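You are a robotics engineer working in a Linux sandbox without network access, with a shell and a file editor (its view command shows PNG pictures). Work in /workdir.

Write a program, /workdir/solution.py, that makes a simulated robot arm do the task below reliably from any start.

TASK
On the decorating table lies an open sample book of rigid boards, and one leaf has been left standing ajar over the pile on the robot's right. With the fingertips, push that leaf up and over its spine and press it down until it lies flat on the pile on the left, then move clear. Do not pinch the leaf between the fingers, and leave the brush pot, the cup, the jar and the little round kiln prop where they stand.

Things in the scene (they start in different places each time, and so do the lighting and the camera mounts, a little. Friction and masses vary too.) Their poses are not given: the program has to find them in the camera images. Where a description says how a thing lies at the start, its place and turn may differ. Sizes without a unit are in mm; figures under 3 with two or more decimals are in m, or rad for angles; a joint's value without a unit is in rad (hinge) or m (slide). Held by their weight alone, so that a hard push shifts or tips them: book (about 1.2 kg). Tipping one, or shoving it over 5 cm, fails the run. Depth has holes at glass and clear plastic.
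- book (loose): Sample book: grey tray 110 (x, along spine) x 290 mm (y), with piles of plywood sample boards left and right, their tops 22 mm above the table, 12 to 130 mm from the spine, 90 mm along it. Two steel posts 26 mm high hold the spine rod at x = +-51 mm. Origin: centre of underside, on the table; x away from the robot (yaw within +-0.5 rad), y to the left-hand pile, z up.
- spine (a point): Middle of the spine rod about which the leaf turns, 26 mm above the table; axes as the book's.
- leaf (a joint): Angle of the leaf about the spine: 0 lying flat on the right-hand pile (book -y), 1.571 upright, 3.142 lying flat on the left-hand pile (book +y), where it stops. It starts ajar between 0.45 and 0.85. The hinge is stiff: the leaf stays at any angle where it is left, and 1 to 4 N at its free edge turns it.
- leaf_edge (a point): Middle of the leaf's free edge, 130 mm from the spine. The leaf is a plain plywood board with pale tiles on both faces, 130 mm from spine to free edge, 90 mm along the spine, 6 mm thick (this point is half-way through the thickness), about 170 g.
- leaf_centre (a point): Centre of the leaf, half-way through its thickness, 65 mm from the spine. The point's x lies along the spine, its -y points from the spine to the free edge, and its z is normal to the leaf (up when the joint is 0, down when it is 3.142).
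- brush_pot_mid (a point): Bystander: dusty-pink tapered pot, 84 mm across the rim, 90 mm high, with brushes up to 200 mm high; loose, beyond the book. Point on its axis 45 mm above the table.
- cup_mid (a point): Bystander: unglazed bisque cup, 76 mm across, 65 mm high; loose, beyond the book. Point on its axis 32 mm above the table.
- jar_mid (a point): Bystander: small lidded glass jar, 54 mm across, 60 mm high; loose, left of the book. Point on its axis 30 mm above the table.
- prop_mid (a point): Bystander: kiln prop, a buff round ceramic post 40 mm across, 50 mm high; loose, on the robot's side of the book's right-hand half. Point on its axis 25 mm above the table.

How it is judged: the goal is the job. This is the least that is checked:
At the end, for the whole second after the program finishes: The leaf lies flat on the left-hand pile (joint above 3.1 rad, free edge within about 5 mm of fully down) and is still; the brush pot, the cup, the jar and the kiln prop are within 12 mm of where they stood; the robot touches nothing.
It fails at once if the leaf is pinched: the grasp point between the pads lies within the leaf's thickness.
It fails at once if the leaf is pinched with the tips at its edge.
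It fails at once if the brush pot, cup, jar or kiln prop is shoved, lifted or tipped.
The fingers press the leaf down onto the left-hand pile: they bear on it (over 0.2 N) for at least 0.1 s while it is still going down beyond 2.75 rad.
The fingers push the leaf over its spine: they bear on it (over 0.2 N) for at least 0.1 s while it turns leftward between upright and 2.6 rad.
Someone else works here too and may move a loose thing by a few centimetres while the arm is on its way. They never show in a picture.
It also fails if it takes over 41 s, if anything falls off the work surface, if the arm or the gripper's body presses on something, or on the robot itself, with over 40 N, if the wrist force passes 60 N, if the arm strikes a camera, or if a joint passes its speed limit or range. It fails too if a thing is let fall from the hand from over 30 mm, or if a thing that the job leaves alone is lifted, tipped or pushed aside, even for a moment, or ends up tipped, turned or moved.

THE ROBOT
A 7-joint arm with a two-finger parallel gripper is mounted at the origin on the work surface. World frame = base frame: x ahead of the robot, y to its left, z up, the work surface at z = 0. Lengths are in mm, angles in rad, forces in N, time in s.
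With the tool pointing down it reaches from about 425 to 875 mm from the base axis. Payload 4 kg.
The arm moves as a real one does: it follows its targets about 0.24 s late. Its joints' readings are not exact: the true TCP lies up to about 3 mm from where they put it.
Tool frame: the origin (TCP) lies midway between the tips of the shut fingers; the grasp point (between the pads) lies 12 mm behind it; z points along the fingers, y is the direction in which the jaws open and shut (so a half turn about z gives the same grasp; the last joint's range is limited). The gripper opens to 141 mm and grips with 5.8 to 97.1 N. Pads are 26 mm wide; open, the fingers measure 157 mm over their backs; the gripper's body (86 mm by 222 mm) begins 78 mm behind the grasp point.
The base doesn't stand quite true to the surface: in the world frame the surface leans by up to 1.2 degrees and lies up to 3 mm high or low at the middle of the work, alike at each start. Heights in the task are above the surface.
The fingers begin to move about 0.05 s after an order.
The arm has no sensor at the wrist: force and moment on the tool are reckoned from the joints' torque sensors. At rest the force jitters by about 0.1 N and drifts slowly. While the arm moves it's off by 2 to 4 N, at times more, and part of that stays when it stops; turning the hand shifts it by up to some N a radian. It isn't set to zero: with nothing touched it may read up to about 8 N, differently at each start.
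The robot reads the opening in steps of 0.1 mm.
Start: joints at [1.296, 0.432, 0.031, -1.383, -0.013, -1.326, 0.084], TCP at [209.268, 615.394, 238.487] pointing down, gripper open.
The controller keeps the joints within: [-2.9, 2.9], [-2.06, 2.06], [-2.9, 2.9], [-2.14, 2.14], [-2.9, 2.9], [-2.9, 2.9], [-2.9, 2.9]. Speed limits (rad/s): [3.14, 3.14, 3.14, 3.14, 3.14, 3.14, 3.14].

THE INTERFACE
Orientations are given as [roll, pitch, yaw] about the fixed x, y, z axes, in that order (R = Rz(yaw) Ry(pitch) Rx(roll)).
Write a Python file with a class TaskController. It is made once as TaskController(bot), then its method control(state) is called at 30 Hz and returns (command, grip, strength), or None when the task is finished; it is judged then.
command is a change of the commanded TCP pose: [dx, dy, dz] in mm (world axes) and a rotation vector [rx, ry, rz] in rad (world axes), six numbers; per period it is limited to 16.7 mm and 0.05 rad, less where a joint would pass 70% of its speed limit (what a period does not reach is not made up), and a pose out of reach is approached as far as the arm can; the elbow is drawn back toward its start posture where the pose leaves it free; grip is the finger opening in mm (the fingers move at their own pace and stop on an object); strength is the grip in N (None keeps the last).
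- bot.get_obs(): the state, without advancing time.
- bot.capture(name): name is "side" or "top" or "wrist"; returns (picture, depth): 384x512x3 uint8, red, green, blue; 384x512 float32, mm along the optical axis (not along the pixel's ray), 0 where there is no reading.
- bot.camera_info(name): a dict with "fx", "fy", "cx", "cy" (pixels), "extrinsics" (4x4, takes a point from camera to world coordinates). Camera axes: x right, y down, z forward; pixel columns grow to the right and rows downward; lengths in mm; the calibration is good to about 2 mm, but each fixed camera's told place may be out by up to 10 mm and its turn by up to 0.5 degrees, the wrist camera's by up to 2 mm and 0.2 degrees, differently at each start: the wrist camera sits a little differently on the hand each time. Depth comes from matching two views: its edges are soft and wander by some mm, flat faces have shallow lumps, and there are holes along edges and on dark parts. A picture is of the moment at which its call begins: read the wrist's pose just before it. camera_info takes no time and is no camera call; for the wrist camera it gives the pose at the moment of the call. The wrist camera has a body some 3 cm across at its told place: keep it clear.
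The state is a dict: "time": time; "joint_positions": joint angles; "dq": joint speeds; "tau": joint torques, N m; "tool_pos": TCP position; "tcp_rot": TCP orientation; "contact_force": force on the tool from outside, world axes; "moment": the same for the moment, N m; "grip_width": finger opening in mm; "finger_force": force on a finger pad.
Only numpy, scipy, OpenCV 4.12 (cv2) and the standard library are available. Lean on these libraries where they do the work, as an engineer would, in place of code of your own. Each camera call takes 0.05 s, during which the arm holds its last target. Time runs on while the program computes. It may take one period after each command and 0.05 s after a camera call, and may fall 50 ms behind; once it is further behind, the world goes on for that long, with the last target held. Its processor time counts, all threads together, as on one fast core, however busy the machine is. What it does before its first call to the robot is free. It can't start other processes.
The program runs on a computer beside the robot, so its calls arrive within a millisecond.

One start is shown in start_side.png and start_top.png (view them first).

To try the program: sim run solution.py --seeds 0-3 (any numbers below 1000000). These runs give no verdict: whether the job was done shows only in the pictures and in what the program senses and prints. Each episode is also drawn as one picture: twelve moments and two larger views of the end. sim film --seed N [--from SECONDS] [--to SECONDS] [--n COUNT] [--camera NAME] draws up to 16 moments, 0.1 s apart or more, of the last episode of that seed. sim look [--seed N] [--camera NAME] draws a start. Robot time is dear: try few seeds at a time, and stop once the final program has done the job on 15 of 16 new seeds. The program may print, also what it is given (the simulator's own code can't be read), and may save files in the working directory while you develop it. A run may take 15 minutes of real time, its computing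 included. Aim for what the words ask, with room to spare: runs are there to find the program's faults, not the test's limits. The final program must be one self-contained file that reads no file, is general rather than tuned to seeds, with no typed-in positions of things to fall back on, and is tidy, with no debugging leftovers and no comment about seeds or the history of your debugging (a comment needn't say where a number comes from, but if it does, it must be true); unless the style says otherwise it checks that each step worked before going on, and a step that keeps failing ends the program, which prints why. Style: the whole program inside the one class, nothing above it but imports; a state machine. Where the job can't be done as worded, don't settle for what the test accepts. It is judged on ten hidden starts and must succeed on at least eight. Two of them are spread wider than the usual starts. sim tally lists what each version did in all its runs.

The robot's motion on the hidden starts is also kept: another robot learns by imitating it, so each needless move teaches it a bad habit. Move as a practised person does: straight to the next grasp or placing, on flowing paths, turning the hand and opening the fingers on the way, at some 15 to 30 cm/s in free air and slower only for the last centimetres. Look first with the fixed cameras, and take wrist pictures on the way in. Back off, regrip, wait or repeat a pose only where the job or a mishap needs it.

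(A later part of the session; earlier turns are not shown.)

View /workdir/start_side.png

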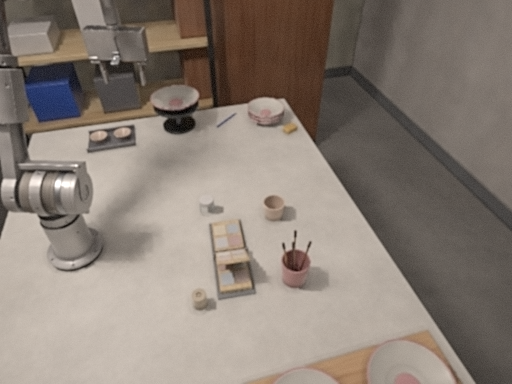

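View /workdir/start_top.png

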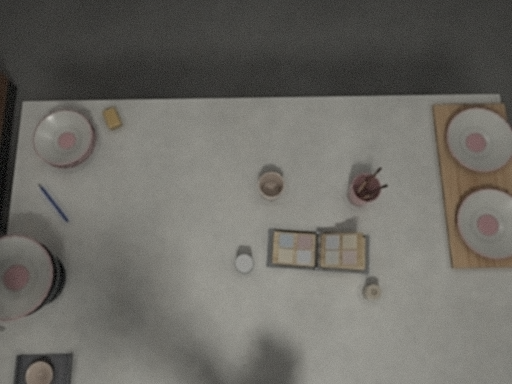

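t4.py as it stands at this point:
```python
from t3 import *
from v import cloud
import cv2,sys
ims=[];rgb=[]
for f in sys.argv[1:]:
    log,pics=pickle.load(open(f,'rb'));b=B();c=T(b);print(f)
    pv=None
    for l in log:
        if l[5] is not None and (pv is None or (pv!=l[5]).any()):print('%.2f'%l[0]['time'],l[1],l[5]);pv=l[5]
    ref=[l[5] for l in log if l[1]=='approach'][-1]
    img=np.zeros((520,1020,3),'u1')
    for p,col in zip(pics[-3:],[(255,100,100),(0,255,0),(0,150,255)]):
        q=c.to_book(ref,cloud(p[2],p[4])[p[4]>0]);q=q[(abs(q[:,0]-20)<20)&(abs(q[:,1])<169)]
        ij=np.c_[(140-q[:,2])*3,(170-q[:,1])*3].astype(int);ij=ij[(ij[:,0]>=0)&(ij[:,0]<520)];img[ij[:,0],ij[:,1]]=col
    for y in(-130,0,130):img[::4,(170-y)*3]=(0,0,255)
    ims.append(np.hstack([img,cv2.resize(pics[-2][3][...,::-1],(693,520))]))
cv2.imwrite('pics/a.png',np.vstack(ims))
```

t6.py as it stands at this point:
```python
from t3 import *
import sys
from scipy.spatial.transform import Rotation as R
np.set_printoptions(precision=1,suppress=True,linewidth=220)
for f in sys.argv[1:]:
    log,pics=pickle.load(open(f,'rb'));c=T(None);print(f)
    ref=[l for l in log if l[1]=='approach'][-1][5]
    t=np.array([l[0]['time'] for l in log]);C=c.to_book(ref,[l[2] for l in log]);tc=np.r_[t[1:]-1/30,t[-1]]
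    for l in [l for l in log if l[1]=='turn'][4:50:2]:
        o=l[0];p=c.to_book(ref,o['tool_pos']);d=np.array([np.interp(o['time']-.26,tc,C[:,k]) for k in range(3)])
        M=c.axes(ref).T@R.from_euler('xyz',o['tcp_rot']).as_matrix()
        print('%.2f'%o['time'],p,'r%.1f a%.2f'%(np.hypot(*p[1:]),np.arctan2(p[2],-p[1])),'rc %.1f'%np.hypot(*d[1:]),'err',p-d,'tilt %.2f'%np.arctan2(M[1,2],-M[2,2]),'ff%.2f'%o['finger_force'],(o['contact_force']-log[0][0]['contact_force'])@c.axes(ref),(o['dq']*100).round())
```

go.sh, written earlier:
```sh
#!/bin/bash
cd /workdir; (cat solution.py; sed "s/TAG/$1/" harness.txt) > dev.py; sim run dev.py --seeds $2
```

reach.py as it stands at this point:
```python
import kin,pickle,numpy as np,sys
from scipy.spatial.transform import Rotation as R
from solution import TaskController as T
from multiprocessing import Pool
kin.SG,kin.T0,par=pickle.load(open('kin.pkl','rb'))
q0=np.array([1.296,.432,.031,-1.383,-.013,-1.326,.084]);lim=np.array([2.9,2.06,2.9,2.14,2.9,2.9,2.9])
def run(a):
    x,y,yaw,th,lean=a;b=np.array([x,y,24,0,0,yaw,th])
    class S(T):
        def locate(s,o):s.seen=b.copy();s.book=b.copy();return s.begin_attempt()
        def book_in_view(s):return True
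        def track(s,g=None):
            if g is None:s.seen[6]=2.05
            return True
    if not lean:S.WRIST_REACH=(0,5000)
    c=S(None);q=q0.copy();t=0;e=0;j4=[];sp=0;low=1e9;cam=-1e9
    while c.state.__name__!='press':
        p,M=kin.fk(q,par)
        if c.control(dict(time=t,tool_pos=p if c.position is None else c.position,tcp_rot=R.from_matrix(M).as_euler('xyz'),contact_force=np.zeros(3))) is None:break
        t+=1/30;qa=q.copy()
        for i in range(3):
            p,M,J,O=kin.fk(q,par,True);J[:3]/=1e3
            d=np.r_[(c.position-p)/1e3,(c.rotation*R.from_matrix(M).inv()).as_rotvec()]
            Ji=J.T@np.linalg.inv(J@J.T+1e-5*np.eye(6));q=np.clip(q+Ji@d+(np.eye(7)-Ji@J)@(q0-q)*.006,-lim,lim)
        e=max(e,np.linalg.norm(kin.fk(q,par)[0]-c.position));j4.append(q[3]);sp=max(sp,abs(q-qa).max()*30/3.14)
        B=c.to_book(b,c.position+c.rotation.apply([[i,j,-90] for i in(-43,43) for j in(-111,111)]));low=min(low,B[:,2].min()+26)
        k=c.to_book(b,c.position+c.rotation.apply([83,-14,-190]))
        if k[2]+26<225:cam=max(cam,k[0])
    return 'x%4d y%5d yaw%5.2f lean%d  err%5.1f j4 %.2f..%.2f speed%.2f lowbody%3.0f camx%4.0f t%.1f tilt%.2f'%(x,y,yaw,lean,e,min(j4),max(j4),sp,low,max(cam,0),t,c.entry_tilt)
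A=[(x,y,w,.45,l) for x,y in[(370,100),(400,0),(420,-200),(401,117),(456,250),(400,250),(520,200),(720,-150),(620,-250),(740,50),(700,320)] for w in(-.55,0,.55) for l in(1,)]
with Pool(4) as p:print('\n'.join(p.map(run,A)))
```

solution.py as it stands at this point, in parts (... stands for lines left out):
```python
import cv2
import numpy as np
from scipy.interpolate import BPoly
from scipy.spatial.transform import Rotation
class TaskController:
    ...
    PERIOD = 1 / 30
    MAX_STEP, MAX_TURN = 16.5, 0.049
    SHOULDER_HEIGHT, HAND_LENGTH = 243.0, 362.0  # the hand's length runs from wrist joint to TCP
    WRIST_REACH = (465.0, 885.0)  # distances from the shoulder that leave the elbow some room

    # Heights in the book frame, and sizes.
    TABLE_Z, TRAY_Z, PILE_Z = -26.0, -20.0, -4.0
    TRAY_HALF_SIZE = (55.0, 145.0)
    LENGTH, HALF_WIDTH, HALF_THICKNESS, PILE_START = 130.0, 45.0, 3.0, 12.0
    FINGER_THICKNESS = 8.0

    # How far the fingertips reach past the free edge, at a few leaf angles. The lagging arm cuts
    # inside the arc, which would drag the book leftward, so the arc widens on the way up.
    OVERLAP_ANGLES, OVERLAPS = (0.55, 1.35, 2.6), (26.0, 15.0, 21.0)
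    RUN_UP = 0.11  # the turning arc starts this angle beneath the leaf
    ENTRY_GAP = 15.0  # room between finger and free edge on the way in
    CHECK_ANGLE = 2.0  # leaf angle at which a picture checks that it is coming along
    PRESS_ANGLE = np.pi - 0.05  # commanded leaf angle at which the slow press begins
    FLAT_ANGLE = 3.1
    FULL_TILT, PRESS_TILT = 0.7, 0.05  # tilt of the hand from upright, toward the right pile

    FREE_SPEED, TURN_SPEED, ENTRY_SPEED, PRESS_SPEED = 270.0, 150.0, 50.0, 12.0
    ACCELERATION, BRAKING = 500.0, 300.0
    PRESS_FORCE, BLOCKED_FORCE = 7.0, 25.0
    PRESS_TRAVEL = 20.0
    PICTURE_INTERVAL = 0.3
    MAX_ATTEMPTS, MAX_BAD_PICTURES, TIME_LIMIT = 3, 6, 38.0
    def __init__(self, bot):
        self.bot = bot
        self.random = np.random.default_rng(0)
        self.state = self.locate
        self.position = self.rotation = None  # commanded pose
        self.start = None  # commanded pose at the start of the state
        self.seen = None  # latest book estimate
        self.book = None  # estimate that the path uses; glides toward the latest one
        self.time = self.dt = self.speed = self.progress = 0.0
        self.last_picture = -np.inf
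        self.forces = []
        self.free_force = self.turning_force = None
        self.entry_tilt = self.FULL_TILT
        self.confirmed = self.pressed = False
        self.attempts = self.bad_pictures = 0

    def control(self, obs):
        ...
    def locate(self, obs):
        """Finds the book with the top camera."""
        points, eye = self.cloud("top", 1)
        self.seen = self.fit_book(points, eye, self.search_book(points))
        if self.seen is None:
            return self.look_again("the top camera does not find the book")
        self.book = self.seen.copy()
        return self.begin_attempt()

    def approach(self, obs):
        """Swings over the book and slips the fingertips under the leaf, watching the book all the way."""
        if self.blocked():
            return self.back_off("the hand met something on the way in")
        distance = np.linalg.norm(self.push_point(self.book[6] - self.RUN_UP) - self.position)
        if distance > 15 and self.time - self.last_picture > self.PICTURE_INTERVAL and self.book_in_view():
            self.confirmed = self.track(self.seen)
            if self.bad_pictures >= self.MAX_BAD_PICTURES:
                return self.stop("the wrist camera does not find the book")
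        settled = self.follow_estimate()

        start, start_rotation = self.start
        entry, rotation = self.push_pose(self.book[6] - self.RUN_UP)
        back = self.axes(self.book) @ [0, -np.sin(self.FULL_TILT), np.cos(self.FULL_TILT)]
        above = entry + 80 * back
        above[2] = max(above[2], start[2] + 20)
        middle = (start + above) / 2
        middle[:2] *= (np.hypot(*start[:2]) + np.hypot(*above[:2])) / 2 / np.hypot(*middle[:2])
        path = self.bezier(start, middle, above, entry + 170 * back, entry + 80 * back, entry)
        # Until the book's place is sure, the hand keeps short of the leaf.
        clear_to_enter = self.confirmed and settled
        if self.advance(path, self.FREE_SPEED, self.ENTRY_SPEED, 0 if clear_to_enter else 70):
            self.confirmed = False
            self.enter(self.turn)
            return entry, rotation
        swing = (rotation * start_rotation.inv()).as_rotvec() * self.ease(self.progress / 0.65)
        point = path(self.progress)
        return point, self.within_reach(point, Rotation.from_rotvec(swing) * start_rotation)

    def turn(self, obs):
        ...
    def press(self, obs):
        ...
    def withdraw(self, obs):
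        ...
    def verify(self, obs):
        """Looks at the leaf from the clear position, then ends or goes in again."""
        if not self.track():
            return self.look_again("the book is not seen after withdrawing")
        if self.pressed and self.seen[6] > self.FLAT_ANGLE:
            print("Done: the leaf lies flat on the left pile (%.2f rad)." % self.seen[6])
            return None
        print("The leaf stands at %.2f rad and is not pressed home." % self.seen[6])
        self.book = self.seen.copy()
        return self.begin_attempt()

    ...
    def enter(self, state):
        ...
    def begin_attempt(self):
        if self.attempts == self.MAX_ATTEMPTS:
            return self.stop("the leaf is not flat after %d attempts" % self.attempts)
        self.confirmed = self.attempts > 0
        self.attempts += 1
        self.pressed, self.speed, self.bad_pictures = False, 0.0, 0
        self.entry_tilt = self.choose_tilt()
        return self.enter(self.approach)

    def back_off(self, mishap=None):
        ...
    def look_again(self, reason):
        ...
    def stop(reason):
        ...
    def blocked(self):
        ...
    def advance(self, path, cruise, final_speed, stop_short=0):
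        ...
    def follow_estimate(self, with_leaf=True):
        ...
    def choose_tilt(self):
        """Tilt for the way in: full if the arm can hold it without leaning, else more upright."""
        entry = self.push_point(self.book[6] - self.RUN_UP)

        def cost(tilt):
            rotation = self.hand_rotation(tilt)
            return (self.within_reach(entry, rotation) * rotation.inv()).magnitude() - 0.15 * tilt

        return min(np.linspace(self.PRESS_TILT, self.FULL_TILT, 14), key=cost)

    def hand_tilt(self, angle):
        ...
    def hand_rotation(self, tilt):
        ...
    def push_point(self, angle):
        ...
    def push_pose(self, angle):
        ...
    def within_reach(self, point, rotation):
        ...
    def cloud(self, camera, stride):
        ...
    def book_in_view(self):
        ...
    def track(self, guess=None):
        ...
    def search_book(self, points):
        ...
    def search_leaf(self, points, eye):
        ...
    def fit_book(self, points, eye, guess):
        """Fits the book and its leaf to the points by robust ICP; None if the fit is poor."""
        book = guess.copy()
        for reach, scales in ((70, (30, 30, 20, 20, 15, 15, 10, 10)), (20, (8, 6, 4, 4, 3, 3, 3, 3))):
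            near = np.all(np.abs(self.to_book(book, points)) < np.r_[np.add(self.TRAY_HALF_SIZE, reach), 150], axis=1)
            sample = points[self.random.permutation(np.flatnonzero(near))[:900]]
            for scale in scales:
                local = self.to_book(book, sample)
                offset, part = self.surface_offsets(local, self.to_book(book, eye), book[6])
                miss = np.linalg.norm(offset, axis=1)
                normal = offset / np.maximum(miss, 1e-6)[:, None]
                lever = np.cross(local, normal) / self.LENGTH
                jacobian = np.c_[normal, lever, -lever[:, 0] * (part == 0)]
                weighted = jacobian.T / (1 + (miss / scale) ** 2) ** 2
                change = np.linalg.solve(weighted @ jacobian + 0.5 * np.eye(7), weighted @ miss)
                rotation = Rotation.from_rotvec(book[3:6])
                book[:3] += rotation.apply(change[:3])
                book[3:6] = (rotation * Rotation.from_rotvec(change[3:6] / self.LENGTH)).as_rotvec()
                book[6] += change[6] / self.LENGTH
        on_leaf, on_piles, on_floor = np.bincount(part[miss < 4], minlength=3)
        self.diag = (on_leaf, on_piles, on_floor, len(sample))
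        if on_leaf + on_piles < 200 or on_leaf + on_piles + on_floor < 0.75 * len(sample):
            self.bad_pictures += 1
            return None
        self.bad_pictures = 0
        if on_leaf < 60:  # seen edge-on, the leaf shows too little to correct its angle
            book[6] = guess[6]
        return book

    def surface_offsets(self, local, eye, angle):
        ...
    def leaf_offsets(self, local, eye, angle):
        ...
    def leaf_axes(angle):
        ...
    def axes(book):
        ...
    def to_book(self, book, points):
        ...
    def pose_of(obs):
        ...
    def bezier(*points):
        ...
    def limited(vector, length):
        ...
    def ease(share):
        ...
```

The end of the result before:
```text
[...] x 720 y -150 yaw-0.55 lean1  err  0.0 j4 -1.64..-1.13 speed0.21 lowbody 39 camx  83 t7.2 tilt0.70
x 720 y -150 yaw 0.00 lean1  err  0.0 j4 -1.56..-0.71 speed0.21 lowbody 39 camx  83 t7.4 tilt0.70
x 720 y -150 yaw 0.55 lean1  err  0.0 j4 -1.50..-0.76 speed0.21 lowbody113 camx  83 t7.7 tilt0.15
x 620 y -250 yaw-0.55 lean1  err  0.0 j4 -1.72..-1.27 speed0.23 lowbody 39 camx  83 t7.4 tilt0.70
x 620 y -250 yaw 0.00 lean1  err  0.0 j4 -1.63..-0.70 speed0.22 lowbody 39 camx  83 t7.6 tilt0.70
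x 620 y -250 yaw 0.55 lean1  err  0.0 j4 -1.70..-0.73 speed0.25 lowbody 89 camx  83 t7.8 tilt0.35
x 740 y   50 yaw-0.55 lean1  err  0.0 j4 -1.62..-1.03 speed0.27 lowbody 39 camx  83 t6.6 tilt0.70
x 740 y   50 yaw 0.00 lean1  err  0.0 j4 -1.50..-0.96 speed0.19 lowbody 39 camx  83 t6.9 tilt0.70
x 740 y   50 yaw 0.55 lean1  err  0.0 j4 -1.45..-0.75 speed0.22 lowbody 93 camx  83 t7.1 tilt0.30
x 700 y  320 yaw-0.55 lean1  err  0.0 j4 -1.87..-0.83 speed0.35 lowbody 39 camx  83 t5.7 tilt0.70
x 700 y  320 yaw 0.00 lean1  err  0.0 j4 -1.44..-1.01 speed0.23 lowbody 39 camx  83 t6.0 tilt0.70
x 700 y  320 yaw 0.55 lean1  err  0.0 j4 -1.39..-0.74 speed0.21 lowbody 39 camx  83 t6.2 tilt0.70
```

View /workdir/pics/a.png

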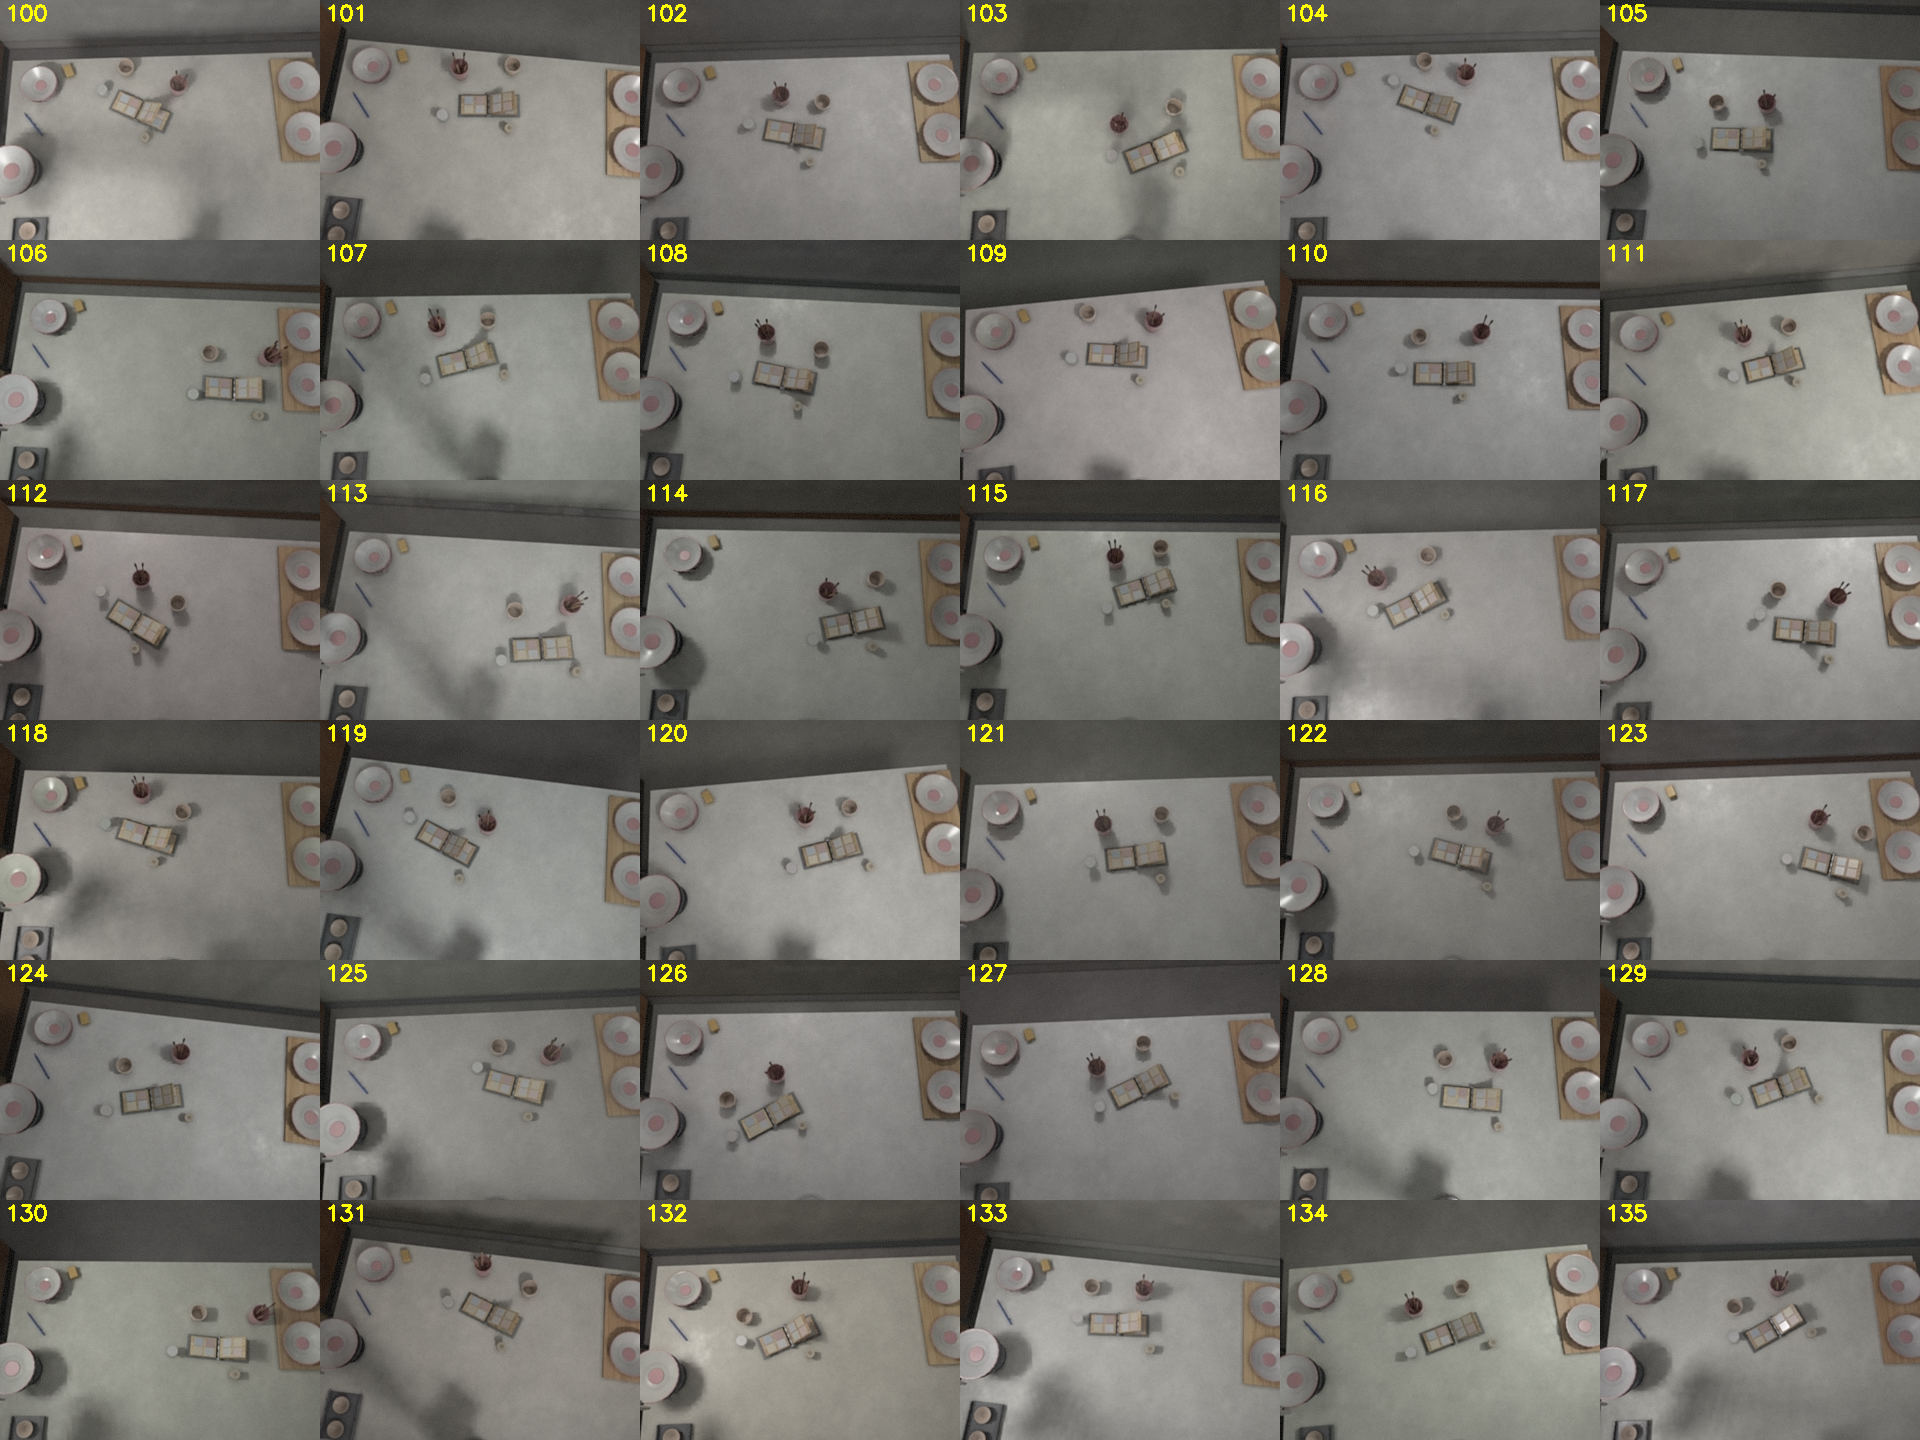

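```bash
cd /workdir; python3 - <<'E'
s=open('solution.py').read()
def rep(a,b):
    global s
    assert s.count(a)==1,a
    s=s.replace(a,b)
rep("FULL_TILT, PRESS_TILT = 0.7, 0.05","FULL_TILT, PRESS_TILT = 0.56, 0.05")
rep("""    FINGER_THICKNESS = 8.0
""","""    FINGER_THICKNESS = 8.0
    BODY_BOX = np.array([[-43.0, -111.0, -190.0], [43.0, 111.0, -90.0]])  # gripper's body, tool frame
    BODY_CLEARANCE, PLACE_MARGIN = 35.0, 40.0  # room round the body, even with the book this much further right
""")
rep("""        self.book = self.seen.copy()
        return self.begin_attempt()

    def approach""","""        self.scene = points[np.linalg.norm(points - self.seen[:3], axis=1) < 450][::4]
        return self.begin_attempt()

    def approach""")
rep("""        self.book = self.seen.copy()
        return self.begin_attempt()
""","""        return self.begin_attempt()
""")
rep("""        self.entry_tilt = self.choose_tilt()
""","""        self.book = self.seen.copy()
        self.entry_tilt = self.choose_tilt()
""")
rep("""        self.seen = None  # latest""","""        self.scene = None  # points round the book, from the top camera
        self.seen = None  # latest""")
rep("""full if the arm can hold it without leaning, else more upright.\"\"\"
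        entry = self.push_point(self.book[6] - self.RUN_UP)

        def cost(tilt):
            rotation = self.hand_rotation(tilt)
            return (self.within_reach(entry, rotation) * rotation.inv()).magnitude() - 0.15 * tilt

        return min(np.linspace(self.PRESS_TILT, self.FULL_TILT, 14), key=cost)
""","""full, or more upright where reach or things beside the book demand it.\"\"\"
        entry = self.push_point(self.book[6] - self.RUN_UP)
        around = np.vstack([self.scene, self.scene + self.PLACE_MARGIN * self.axes(self.book)[:, 1]]) - entry

        def cost(tilt):
            wanted = self.hand_rotation(tilt)
            rotation = self.within_reach(entry, wanted)
            points = around @ rotation.as_matrix()
            gaps = np.linalg.norm(points - np.clip(points, *self.BODY_BOX), axis=1)
            crowding = max(1 - np.partition(gaps, 5)[5] / self.BODY_CLEARANCE, 0)
            return crowding + (rotation * wanted.inv()).magnitude() - 0.15 * tilt

        return min(np.linspace(self.PRESS_TILT, self.FULL_TILT, 10), key=cost)
""")
rep("        self.diag = (on_leaf, on_piles, on_floor, len(sample))\n","")
open('solution.py','w').write(s)
r=open('reach.py').read()
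r=r.replace("s.book=b.copy();","s.scene=np.c_[np.mgrid[200:1000:10,-600:600:10].reshape(2,-1).T,np.full(9600,-2.)];")
open('reach.py','w').write(r)
h=open('harness.txt').read().replace("print('saved', tag)","print('saved', tag, 'tilt %.2f' % s.entry_tilt)");open('harness.txt','w').write(h)
E
OMP_NUM_THREADS=1 python3 reach.py | head -18; for s in 106 112 119 130 126 115; do ./go.sh e $s | grep -v '^1 run'; done; python3 rep.py d/e_*
```

```text
x 370 y  100 yaw-0.55 lean1  err  0.0 j4 -2.05..-1.38 speed0.28 lowbody 92 camx 151 t6.1 tilt0.05
x 370 y  100 yaw 0.00 lean1  err  0.0 j4 -2.06..-1.38 speed0.36 lowbody 49 camx  96 t6.1 tilt0.56
x 370 y  100 yaw 0.55 lean1  err  0.0 j4 -2.09..-1.38 speed0.29 lowbody 58 camx 119 t6.1 tilt0.56
x 400 y    0 yaw-0.55 lean1  err  0.0 j4 -2.02..-1.38 speed0.40 lowbody 38 camx 133 t6.4 tilt0.50
x 400 y    0 yaw 0.00 lean1  err  0.0 j4 -2.05..-1.38 speed0.31 lowbody 58 camx  98 t6.5 tilt0.56
x 400 y    0 yaw 0.55 lean1  err  0.0 j4 -2.08..-1.38 speed0.24 lowbody 58 camx 120 t6.5 tilt0.56
x 420 y -200 yaw-0.55 lean1  err  0.0 j4 -1.93..-1.38 speed0.34 lowbody 58 camx  83 t7.1 tilt0.56
x 420 y -200 yaw 0.00 lean1  err  0.0 j4 -2.04..-1.33 speed0.25 lowbody 58 camx  86 t7.2 tilt0.56
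x 420 y -200 yaw 0.55 lean1  err  0.0 j4 -2.07..-1.06 speed0.22 lowbody 58 camx  99 t7.2 tilt0.56
x 401 y  117 yaw-0.55 lean1  err  0.0 j4 -2.04..-1.38 speed0.20 lowbody101 camx 136 t6.1 tilt0.05
x 401 y  117 yaw 0.00 lean1  err  0.0 j4 -2.03..-1.38 speed0.33 lowbody 55 camx  87 t6.1 tilt0.56
x 401 y  117 yaw 0.55 lean1  err  0.0 j4 -2.08..-1.38 speed0.26 lowbody 58 camx 102 t6.1 tilt0.56
x 456 y  250 yaw-0.55 lean1  err  0.0 j4 -2.05..-1.38 speed0.26 lowbody119 camx  99 t5.7 tilt0.05
x 456 y  250 yaw 0.00 lean1  err  0.0 j4 -1.98..-1.38 speed0.29 lowbody 58 camx  83 t5.7 tilt0.56
x 456 y  250 yaw 0.55 lean1  err  0.0 j4 -1.89..-1.38 speed0.22 lowbody 58 camx  83 t5.8 tilt0.56
x 400 y  250 yaw-0.55 lean1  err  0.0 j4 -2.06..-1.38 speed0.25 lowbody102 camx 116 t5.6 tilt0.05
x 400 y  250 yaw 0.00 lean1  err  0.0 j4 -2.01..-1.38 speed0.33 lowbody 48 camx 108 t5.6 tilt0.56
x 400 y  250 yaw 0.55 lean1  err  0.0 j4 -1.99..-1.38 speed0.26 lowbody 58 camx  83 t5.7 tilt0.56
seed 106: ran (10.42 s)
  peaks (forces smoothed over 0.04 s; joint_speed as a share of its limit): {'wrist_N': 17.51, 'joint_speed': 0.22}
  printed:
    Done: the leaf lies flat on the left pile (3.14 rad).
    saved e_499_-291 tilt 0.56
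seed 106 drawn, picture: /workdir/pics/film_29_106.png
seed 112: ran (9.25 s, 0.08 s of it while the program computed)
  peaks (forces smoothed over 0.04 s; joint_speed as a share of its limit): {'wrist_N': 24.79, 'joint_speed': 0.18}
  printed:
    Done: the leaf lies flat on the left pile (3.14 rad).
    saved e_489_132 tilt 0.05
seed 112 drawn, picture: /workdir/pics/film_30_112.png
seed 119: ran (8.72 s)
  peaks (forces smoothed over 0.04 s; joint_speed as a share of its limit): {'wrist_N': 21.32, 'joint_speed': 0.29}
  printed:
    Done: the leaf lies flat on the left pile (3.13 rad).
    saved e_579_214 tilt 0.56
seed 119 drawn, picture: /workdir/pics/film_31_119.png
seed 130: ran (10.2 s, 0.05 s of it while the program computed)
  peaks (forces smoothed over 0.04 s; joint_speed as a share of its limit): {'wrist_N': 17.82, 'joint_speed': 0.23}
  printed:
    Done: the leaf lies flat on the left pile (3.14 rad).
    saved e_505_-248 tilt 0.56
seed 130 drawn, picture: /workdir/pics/film_32_130.png
seed 126: ran (9.07 s)
  peaks (forces smoothed over 0.04 s; joint_speed as a share of its limit): {'wrist_N': 20.95, 'joint_speed': 0.26}
  printed:
    Done: the leaf lies flat on the left pile (3.14 rad).
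    saved e_428_176 tilt 0.56
seed 126 drawn, picture: /workdir/pics/film_33_126.png
seed 115: ran (10.05 s)
  peaks (forces smoothed over 0.04 s; joint_speed as a share of its limit): {'wrist_N': 15.52, 'joint_speed': 0.19}
  printed:
    Done: the leaf lies flat on the left pile (3.14 rad).
    saved e_654_-75 tilt 0.56
seed 115 drawn, picture: /workdir/pics/film_34_115.png
d/e_428_176.pkl yaw0.47 th0.50 end3.136 slide [ 1.4 -2.5] jar [ -2.5 180.3] r@contact 117 a0.30 r [111.5 113.4 112.5 110.4 110.5] ffup1.0 nocontact 0 
    press [ -3.1 106.1   2.4] gap18 j4 -2.09 -1.38 j2 0.58 ['1.8s:3', '2.1s:3', '2.4s:2', '2.7s:2', '3.0s:2'] hold 0
d/e_489_132.pkl yaw-0.49 th0.48 end3.139 slide [nan nan] jar [nan nan] r@contact 129 a0.26 r [116.6 115.7 113.2 110.7 107.7] ffup1.0 nocontact 0 
    press [ -0.8 108.1   2.1] gap28 j4 -2.04 -1.38 j2 0.54 ['1.8s:13', '2.1s:1', '2.4s:1', '2.8s:1', '3.1s:1'] hold 0
d/e_499_-291.pkl yaw-0.05 th0.83 end3.138 slide [-4.8  6.4] jar [-44.5 186. ] r@contact 113 a0.72 r [114.3 114.1 112.8 110.1 114.1] ffup1.0 nocontact 0 
    press [  0.  108.8   2.3] gap15 j4 -1.88 -1.05 j2 0.82 ['3.9s:6', '4.2s:3', '4.5s:3', '4.8s:2'] hold 0
d/e_505_-248.pkl yaw-0.11 th0.75 end3.136 slide [ 1.3 -4. ] jar [-41.3 206.9] r@contact 113 a0.62 r [113.7 114.1 112.4 110.3 111.1] ffup1.0 nocontact 0 
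    press [ -3.1 108.2   3.3] gap16 j4 -1.90 -1.21 j2 0.76 ['3.7s:9', '4.0s:2', '4.3s:0', '4.7s:1'] hold 0
d/e_579_214.pkl yaw-0.37 th0.75 end3.135 slide [-0.6  5.6] jar [ 17.  196.6] r@contact 112 a0.60 r [109.4 110.  109.8 107.9 108.5] ffup1.0 nocontact 0 
    press [ -0.9 110.    2.9] gap18 j4 -1.94 -1.38 j2 0.69 ['2.1s:17', '2.4s:1', '2.8s:3', '3.1s:1'] hold 0
d/e_654_-75.pkl yaw0.30 th0.45 end3.136 slide [-4.1 -6.1] jar [-47.7 190.2] r@contact 116 a0.25 r [113.  114.  113.2 111.5 114.9] ffup1.0 nocontact 0 
    press [ -1.1 109.7   6.7] gap17 j4 -1.69 -0.82 j2 0.96 ['3.3s:4', '3.6s:1', '4.0s:2', '4.3s:1'] hold 0
```

```bash
cd /workdir; python3 t4.py d/e_489_132.pkl d/e_499_-291.pkl; python3 t6.py d/e_489_132.pkl | cut -c1-125; sim film --seed 106 --from 4.4 --to 6.5 --n 8 --camera side; sim tally | tail -3
```

View /workdir/pics/film_30_112.png

View /workdir/pics/film_29_106.png

```text
d/e_489_132.pkl
0.00 locate [491.977 143.661  26.713   0.011  -0.025  -0.504   0.475]
1.80 approach [491.294 131.13   23.573   0.006  -0.017  -0.484   0.482]
2.12 approach [490.483 131.214  23.507   0.004  -0.017  -0.486   0.478]
2.43 approach [491.357 130.578  23.207   0.004  -0.017  -0.486   0.479]
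2.75 approach [492.447 130.193  22.867   0.005  -0.016  -0.484   0.479]
3.07 approach [491.16  130.744  22.532   0.005  -0.016  -0.488   0.481]
5.35 turn [489.806 131.811  22.54    0.006  -0.016  -0.489   2.085]
7.90 verify [489.362 132.218  22.91    0.008  -0.016  -0.504   3.139]
d/e_499_-291.pkl
0.00 locate [ 497.121 -304.9     24.056    0.007   -0.03    -0.015    0.825]
3.85 approach [ 493.396 -300.533   20.891    0.007   -0.013   -0.053    0.843]
4.17 approach [ 496.376 -300.2     21.187    0.009   -0.013   -0.05     0.835]
4.48 approach [ 499.23  -300.168   21.624    0.01    -0.012   -0.052    0.828]
4.80 approach [ 497.732 -301.393   21.89     0.01    -0.014   -0.055    0.828]
6.48 turn [ 499.645 -290.724   21.062    0.01    -0.016   -0.05     2.004]
9.07 verify [ 499.148 -291.536   21.074    0.008   -0.016   -0.054    3.138]
d/e_489_132.pkl
3.68 [   0.9 -143.5   28.2] r146.3 a0.19 rc 142.4 err [ 0.8 -2.8  6.1] tilt 0.02 ff0.00 [ 0.2 -1.3  0.1] [ 2. 10.  6. -2.  6.
3.75 [   1.  -140.6   26.1] r143.0 a0.18 rc 139.6 err [ 0.9 -2.2  7.6] tilt 0.02 ff0.00 [ 0.3 -2.4 -0.4] [11.  1.  1. -1.  2.
3.82 [   0.8 -136.3   26.1] r138.8 a0.19 rc 137.3 err [ 0.7 -0.5  6.1] tilt 0.02 ff0.00 [ 2.4 -3.6 -0.7] [19. -1.  1. -1.  0.
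3.88 [  -0.7 -130.    28.1] r133.0 a0.21 rc 133.0 err [-0.8  0.7  3.7] tilt 0.02 ff0.00 [-0.  -1.7 -1.7] [ 27. -14.  -5.  -1.
3.95 [  -0.8 -124.6   33.4] r129.0 a0.26 rc 127.6 err [-0.9 -0.8  2.3] tilt 0.03 ff1.50 [ 1.2 -1.1 -4. ] [ 30. -21. -10.  -1.
4.02 [  -0.8 -121.3   39.9] r127.7 a0.32 rc 125.2 err [-0.8 -2.5  0.2] tilt 0.03 ff0.91 [ 2.  -4.3 -2.3] [ 29. -22. -12.  -1.
4.08 [  -1.3 -117.1   46.5] r126.0 a0.38 rc 123.7 err [-1.3 -3.2 -1.8] tilt 0.04 ff0.91 [ 2.4 -4.5 -1.5] [ 27. -19.  -9.   7.
4.15 [  -2.3 -111.9   53.8] r124.1 a0.45 rc 122.4 err [-2.3 -3.4 -3. ] tilt 0.04 ff0.88 [ 1.9 -3.5 -2. ] [ 25. -15.  -7.  14.
4.22 [  -3.3 -106.2   61.1] r122.5 a0.52 rc 121.2 err [-3.3 -3.8 -3.6] tilt 0.04 ff0.85 [ 0.6 -3.4 -2.2] [ 24. -13.  -5.  16.
4.28 [ -3.3 -99.7  68.3] r120.8 a0.60 rc 120.2 err [-3.3 -3.8 -4.1] tilt 0.04 ff0.84 [ 1.9 -3.4 -2. ] [ 22. -10.  -3.  20. -1
4.35 [ -3.2 -92.7  75.2] r119.3 a0.68 rc 119.3 err [-3.2 -3.7 -4.4] tilt 0.04 ff0.79 [ 0.8 -3.8 -0.8] [ 20.  -7.  -1.  21. -1
4.42 [ -3.2 -85.4  81.7] r118.1 a0.76 rc 118.6 err [-3.2 -4.  -4.5] tilt 0.04 ff0.78 [ 0.7 -3.2 -3.1] [ 18.  -5.   0.  22.  -
4.48 [ -2.9 -78.5  87.8] r117.8 a0.84 rc 118.0 err [-2.9 -5.  -4.6] tilt 0.04 ff0.79 [-0.9 -3.7 -2.2] [ 16.  -3.   1.  22.  -
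4.55 [ -2.4 -70.7  93.6] r117.3 a0.92 rc 117.6 err [-2.4 -5.5 -4.4] tilt 0.04 ff0.84 [ 0.  -3.4 -1.4] [ 14.  -1.   7.  25.  -
4.62 [ -1.7 -61.2  99. ] r116.4 a1.02 rc 117.4 err [-1.7 -4.7 -3.9] tilt 0.04 ff0.86 [-0.2 -3.1 -2.8] [ 12.   0.  10.  25.  -
4.68 [ -0.9 -51.1 104.3] r116.1 a1.12 rc 117.3 err [-0.9 -3.5 -3. ] tilt 0.05 ff0.81 [ 0.3 -3.8 -2.1] [  9.   0.  13.  25.  -
4.75 [ -0.  -40.7 108.9] r116.2 a1.21 rc 117.2 err [-0.  -2.6 -2. ] tilt 0.05 ff0.82 [ 1.2 -3.5 -0.9] [  7.   5.  15.  24.  -
4.82 [  0.2 -30.7 111.5] r115.7 a1.30 rc 116.0 err [ 0.2 -2.3 -1. ] tilt 0.05 ff0.82 [-0.8 -4.  -0.3] [  5.   9.  17.  22.  -
4.88 [  0.3 -20.7 113. ] r114.9 a1.39 rc 114.9 err [ 0.3 -2.3 -0.4] tilt 0.05 ff0.90 [ 0.1 -3.3 -0.5] [ 3. 11. 18. 21. -4. -8
4.95 [  0.4 -10.6 113.7] r114.2 a1.48 rc 114.3 err [ 0.4 -2.2 -0.4] tilt 0.05 ff0.93 [-1.5 -4.5  1.2] [ 2. 12. 19. 21. -3. -5
5.02 [  0.6  -0.5 113.5] r113.5 a1.57 rc 113.9 err [ 0.6 -2.2 -0.4] tilt 0.05 ff1.00 [-1.  -3.9  1.3] [ 0. 14. 20. 20. -3. -3
5.08 [  0.8   9.5 112.5] r112.9 a1.65 rc 113.5 err [ 0.8 -2.1 -0.4] tilt 0.05 ff0.97 [ 0.6 -3.4  2. ] [-0. 15. 20. 18. -2.  0
5.15 [  0.8  19.5 110.7] r112.4 a1.75 rc 113.1 err [ 0.8 -1.9 -0.3] tilt 0.05 ff0.92 [ 0.7 -3.5  3.6] [-1. 17. 21. 18. -3.  1
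picture: /workdir/pics/part_1_106.png
version 6, dev.py: 8 runs, on seeds 5-12; peak wrist force 24 N, highest fall 0 mm, largest shift of a thing to be left alone 0 mm
version 7, dev.py: 6 runs, on seeds 106,112,115,119,126,130; peak wrist force 25 N, highest fall 0 mm, largest shift of a thing to be left alone 0 mm
The program as it stands hasn't run.
```

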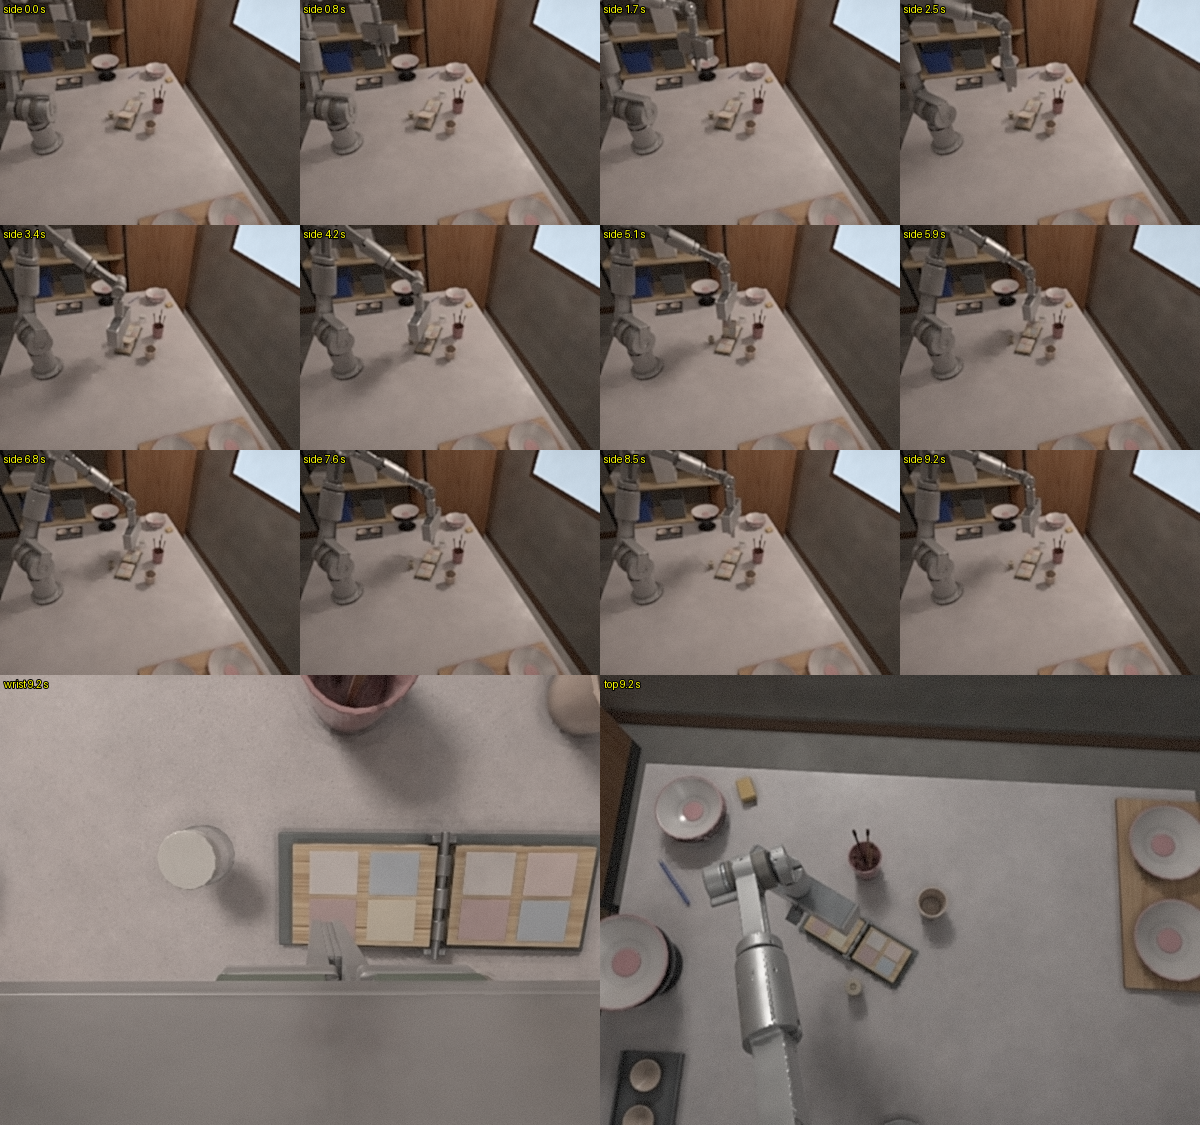

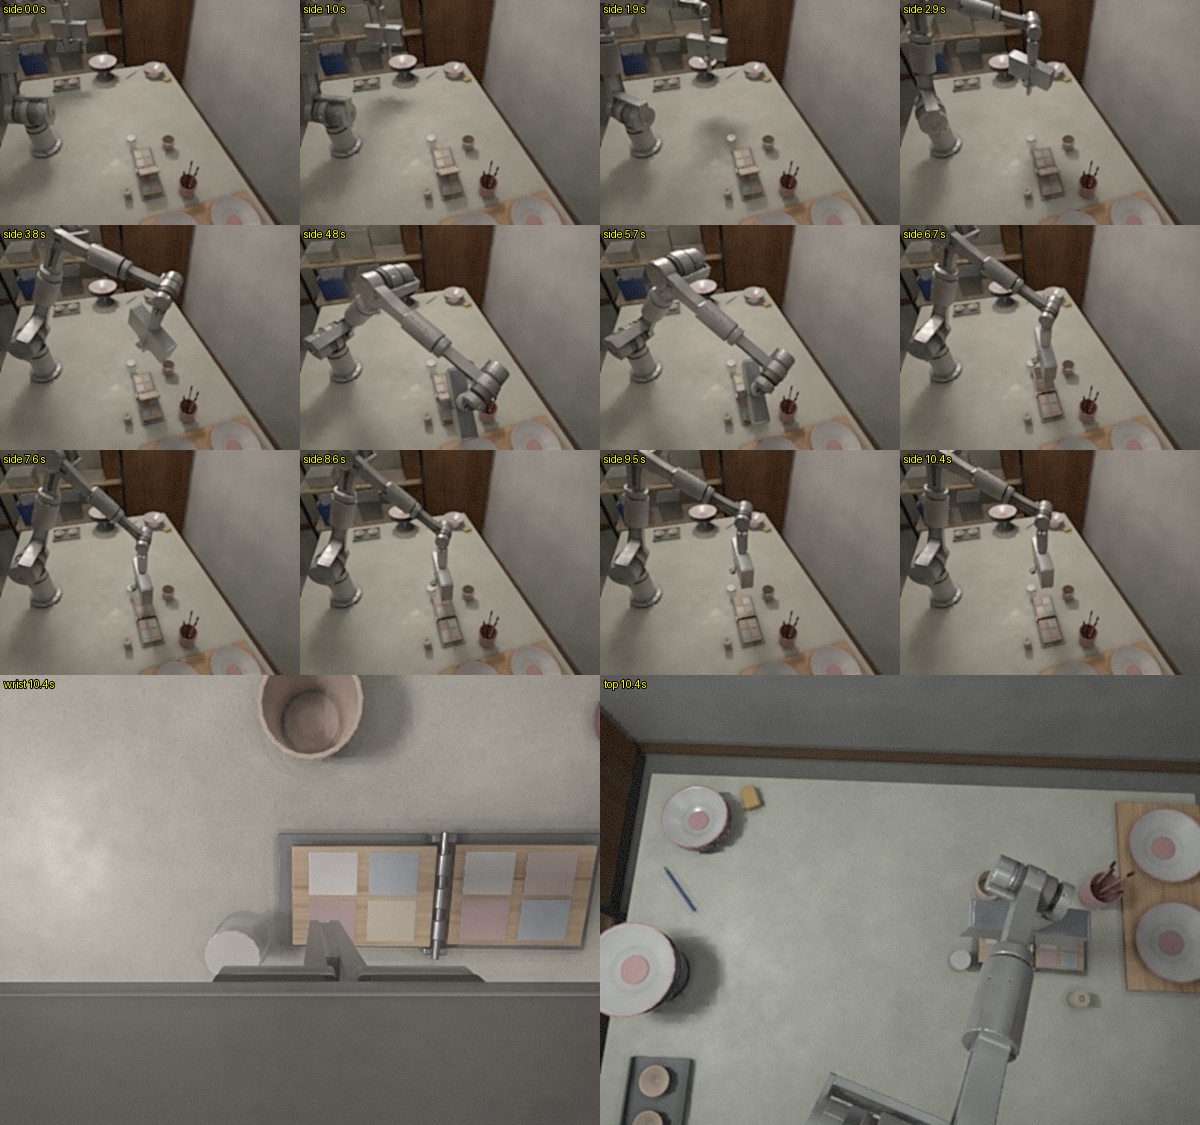

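```bash
cd /workdir; sed -i 's/FULL_TILT, PRESS_TILT = 0.56, 0.05/FULL_TILT, PRESS_TILT = 0.3, 0.05/' solution.py
python3 - <<'E'
s=open('/workdir/solution.py').read()
s=s.replace("[0, -np.sin(self.FULL_TILT), np.cos(self.FULL_TILT)]","[0, -np.sin(self.ENTRY_SLANT), np.cos(self.ENTRY_SLANT)]")
s=s.replace("""    CHECK_ANGLE =""","""    ENTRY_SLANT = 0.55  # slant from upright of the last stretch of the way in
    CHECK_ANGLE =""")
s=s.replace("self.FULL_TILT, 10)","self.FULL_TILT, 6)")
open('/workdir/solution.py','w').write(s)
E
for s in 106 119 5 115; do ./go.sh f $s | grep -v -e '^1 run' -e drawn -e printed; done; python3 rep.py d/f_*
```

```text
seed 106: ran (10.5 s)
  peaks (forces smoothed over 0.04 s; joint_speed as a share of its limit): {'wrist_N': 16.82, 'joint_speed': 0.2}
    Done: the leaf lies flat on the left pile (3.14 rad).
    saved f_500_-293 tilt 0.30
seed 119: ran (8.78 s)
  peaks (forces smoothed over 0.04 s; joint_speed as a share of its limit): {'wrist_N': 16.77, 'joint_speed': 0.19}
    Done: the leaf lies flat on the left pile (3.13 rad).
    saved f_576_213 tilt 0.30
seed 5: ran (9.17 s)
  peaks (forces smoothed over 0.04 s; joint_speed as a share of its limit): {'wrist_N': 15.75, 'joint_speed': 0.19}
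    Done: the leaf lies flat on the left pile (3.14 rad).
    saved f_621_216 tilt 0.30
seed 115: ran (10.13 s)
  peaks (forces smoothed over 0.04 s; joint_speed as a share of its limit): {'wrist_N': 15.91, 'joint_speed': 0.18}
    Done: the leaf lies flat on the left pile (3.14 rad).
    saved f_651_-65 tilt 0.30
d/f_500_-293.pkl yaw-0.04 th0.83 end3.139 slide [-1.   4.7] jar [-41.3 186. ] r@contact 116 a0.67 r [115.5 114.1 113.1 111.6 115. ] ffup1.0 nocontact 0 
    press [ -3.8 109.6   2.2] gap22 j4 -1.89 -1.21 j2 0.71 ['3.6s:5', '3.9s:1', '4.2s:0', '4.6s:1', '4.9s:3'] hold 0
d/f_576_213.pkl yaw-0.36 th0.75 end3.135 slide [0.7 3.4] jar [ 23.2 196.9] r@contact 117 a0.59 r [111.4 112.5 111.  109.6 108.3] ffup1.0 nocontact 0 
    press [  0.5 108.1   3. ] gap25 j4 -1.89 -1.38 j2 0.67 ['2.0s:17', '2.3s:3', '2.6s:3', '3.0s:3'] hold 0
d/f_621_216.pkl yaw-0.23 th0.47 end3.137 slide [nan nan] jar [nan nan] r@contact 123 a0.28 r [112.5 114.2 113.5 112.5 109.2] ffup1.0 nocontact 0 
    press [  0.6 110.4   4.4] gap28 j4 -1.76 -1.35 j2 0.71 ['2.1s:4', '2.4s:2', '2.8s:1', '3.1s:1', '3.4s:2'] hold 0
d/f_651_-65.pkl yaw0.31 th0.45 end3.136 slide [-6.4 -3.5] jar [-44.9 182.8] r@contact 123 a0.21 r [113.6 113.4 112.7 112.3 117.2] ffup1.0 nocontact 0 
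    press [  1.  107.8   6.7] gap23 j4 -1.69 -1.00 j2 0.85 ['3.0s:2', '3.4s:2', '3.7s:1', '4.0s:3', '4.3s:0'] hold 0
```

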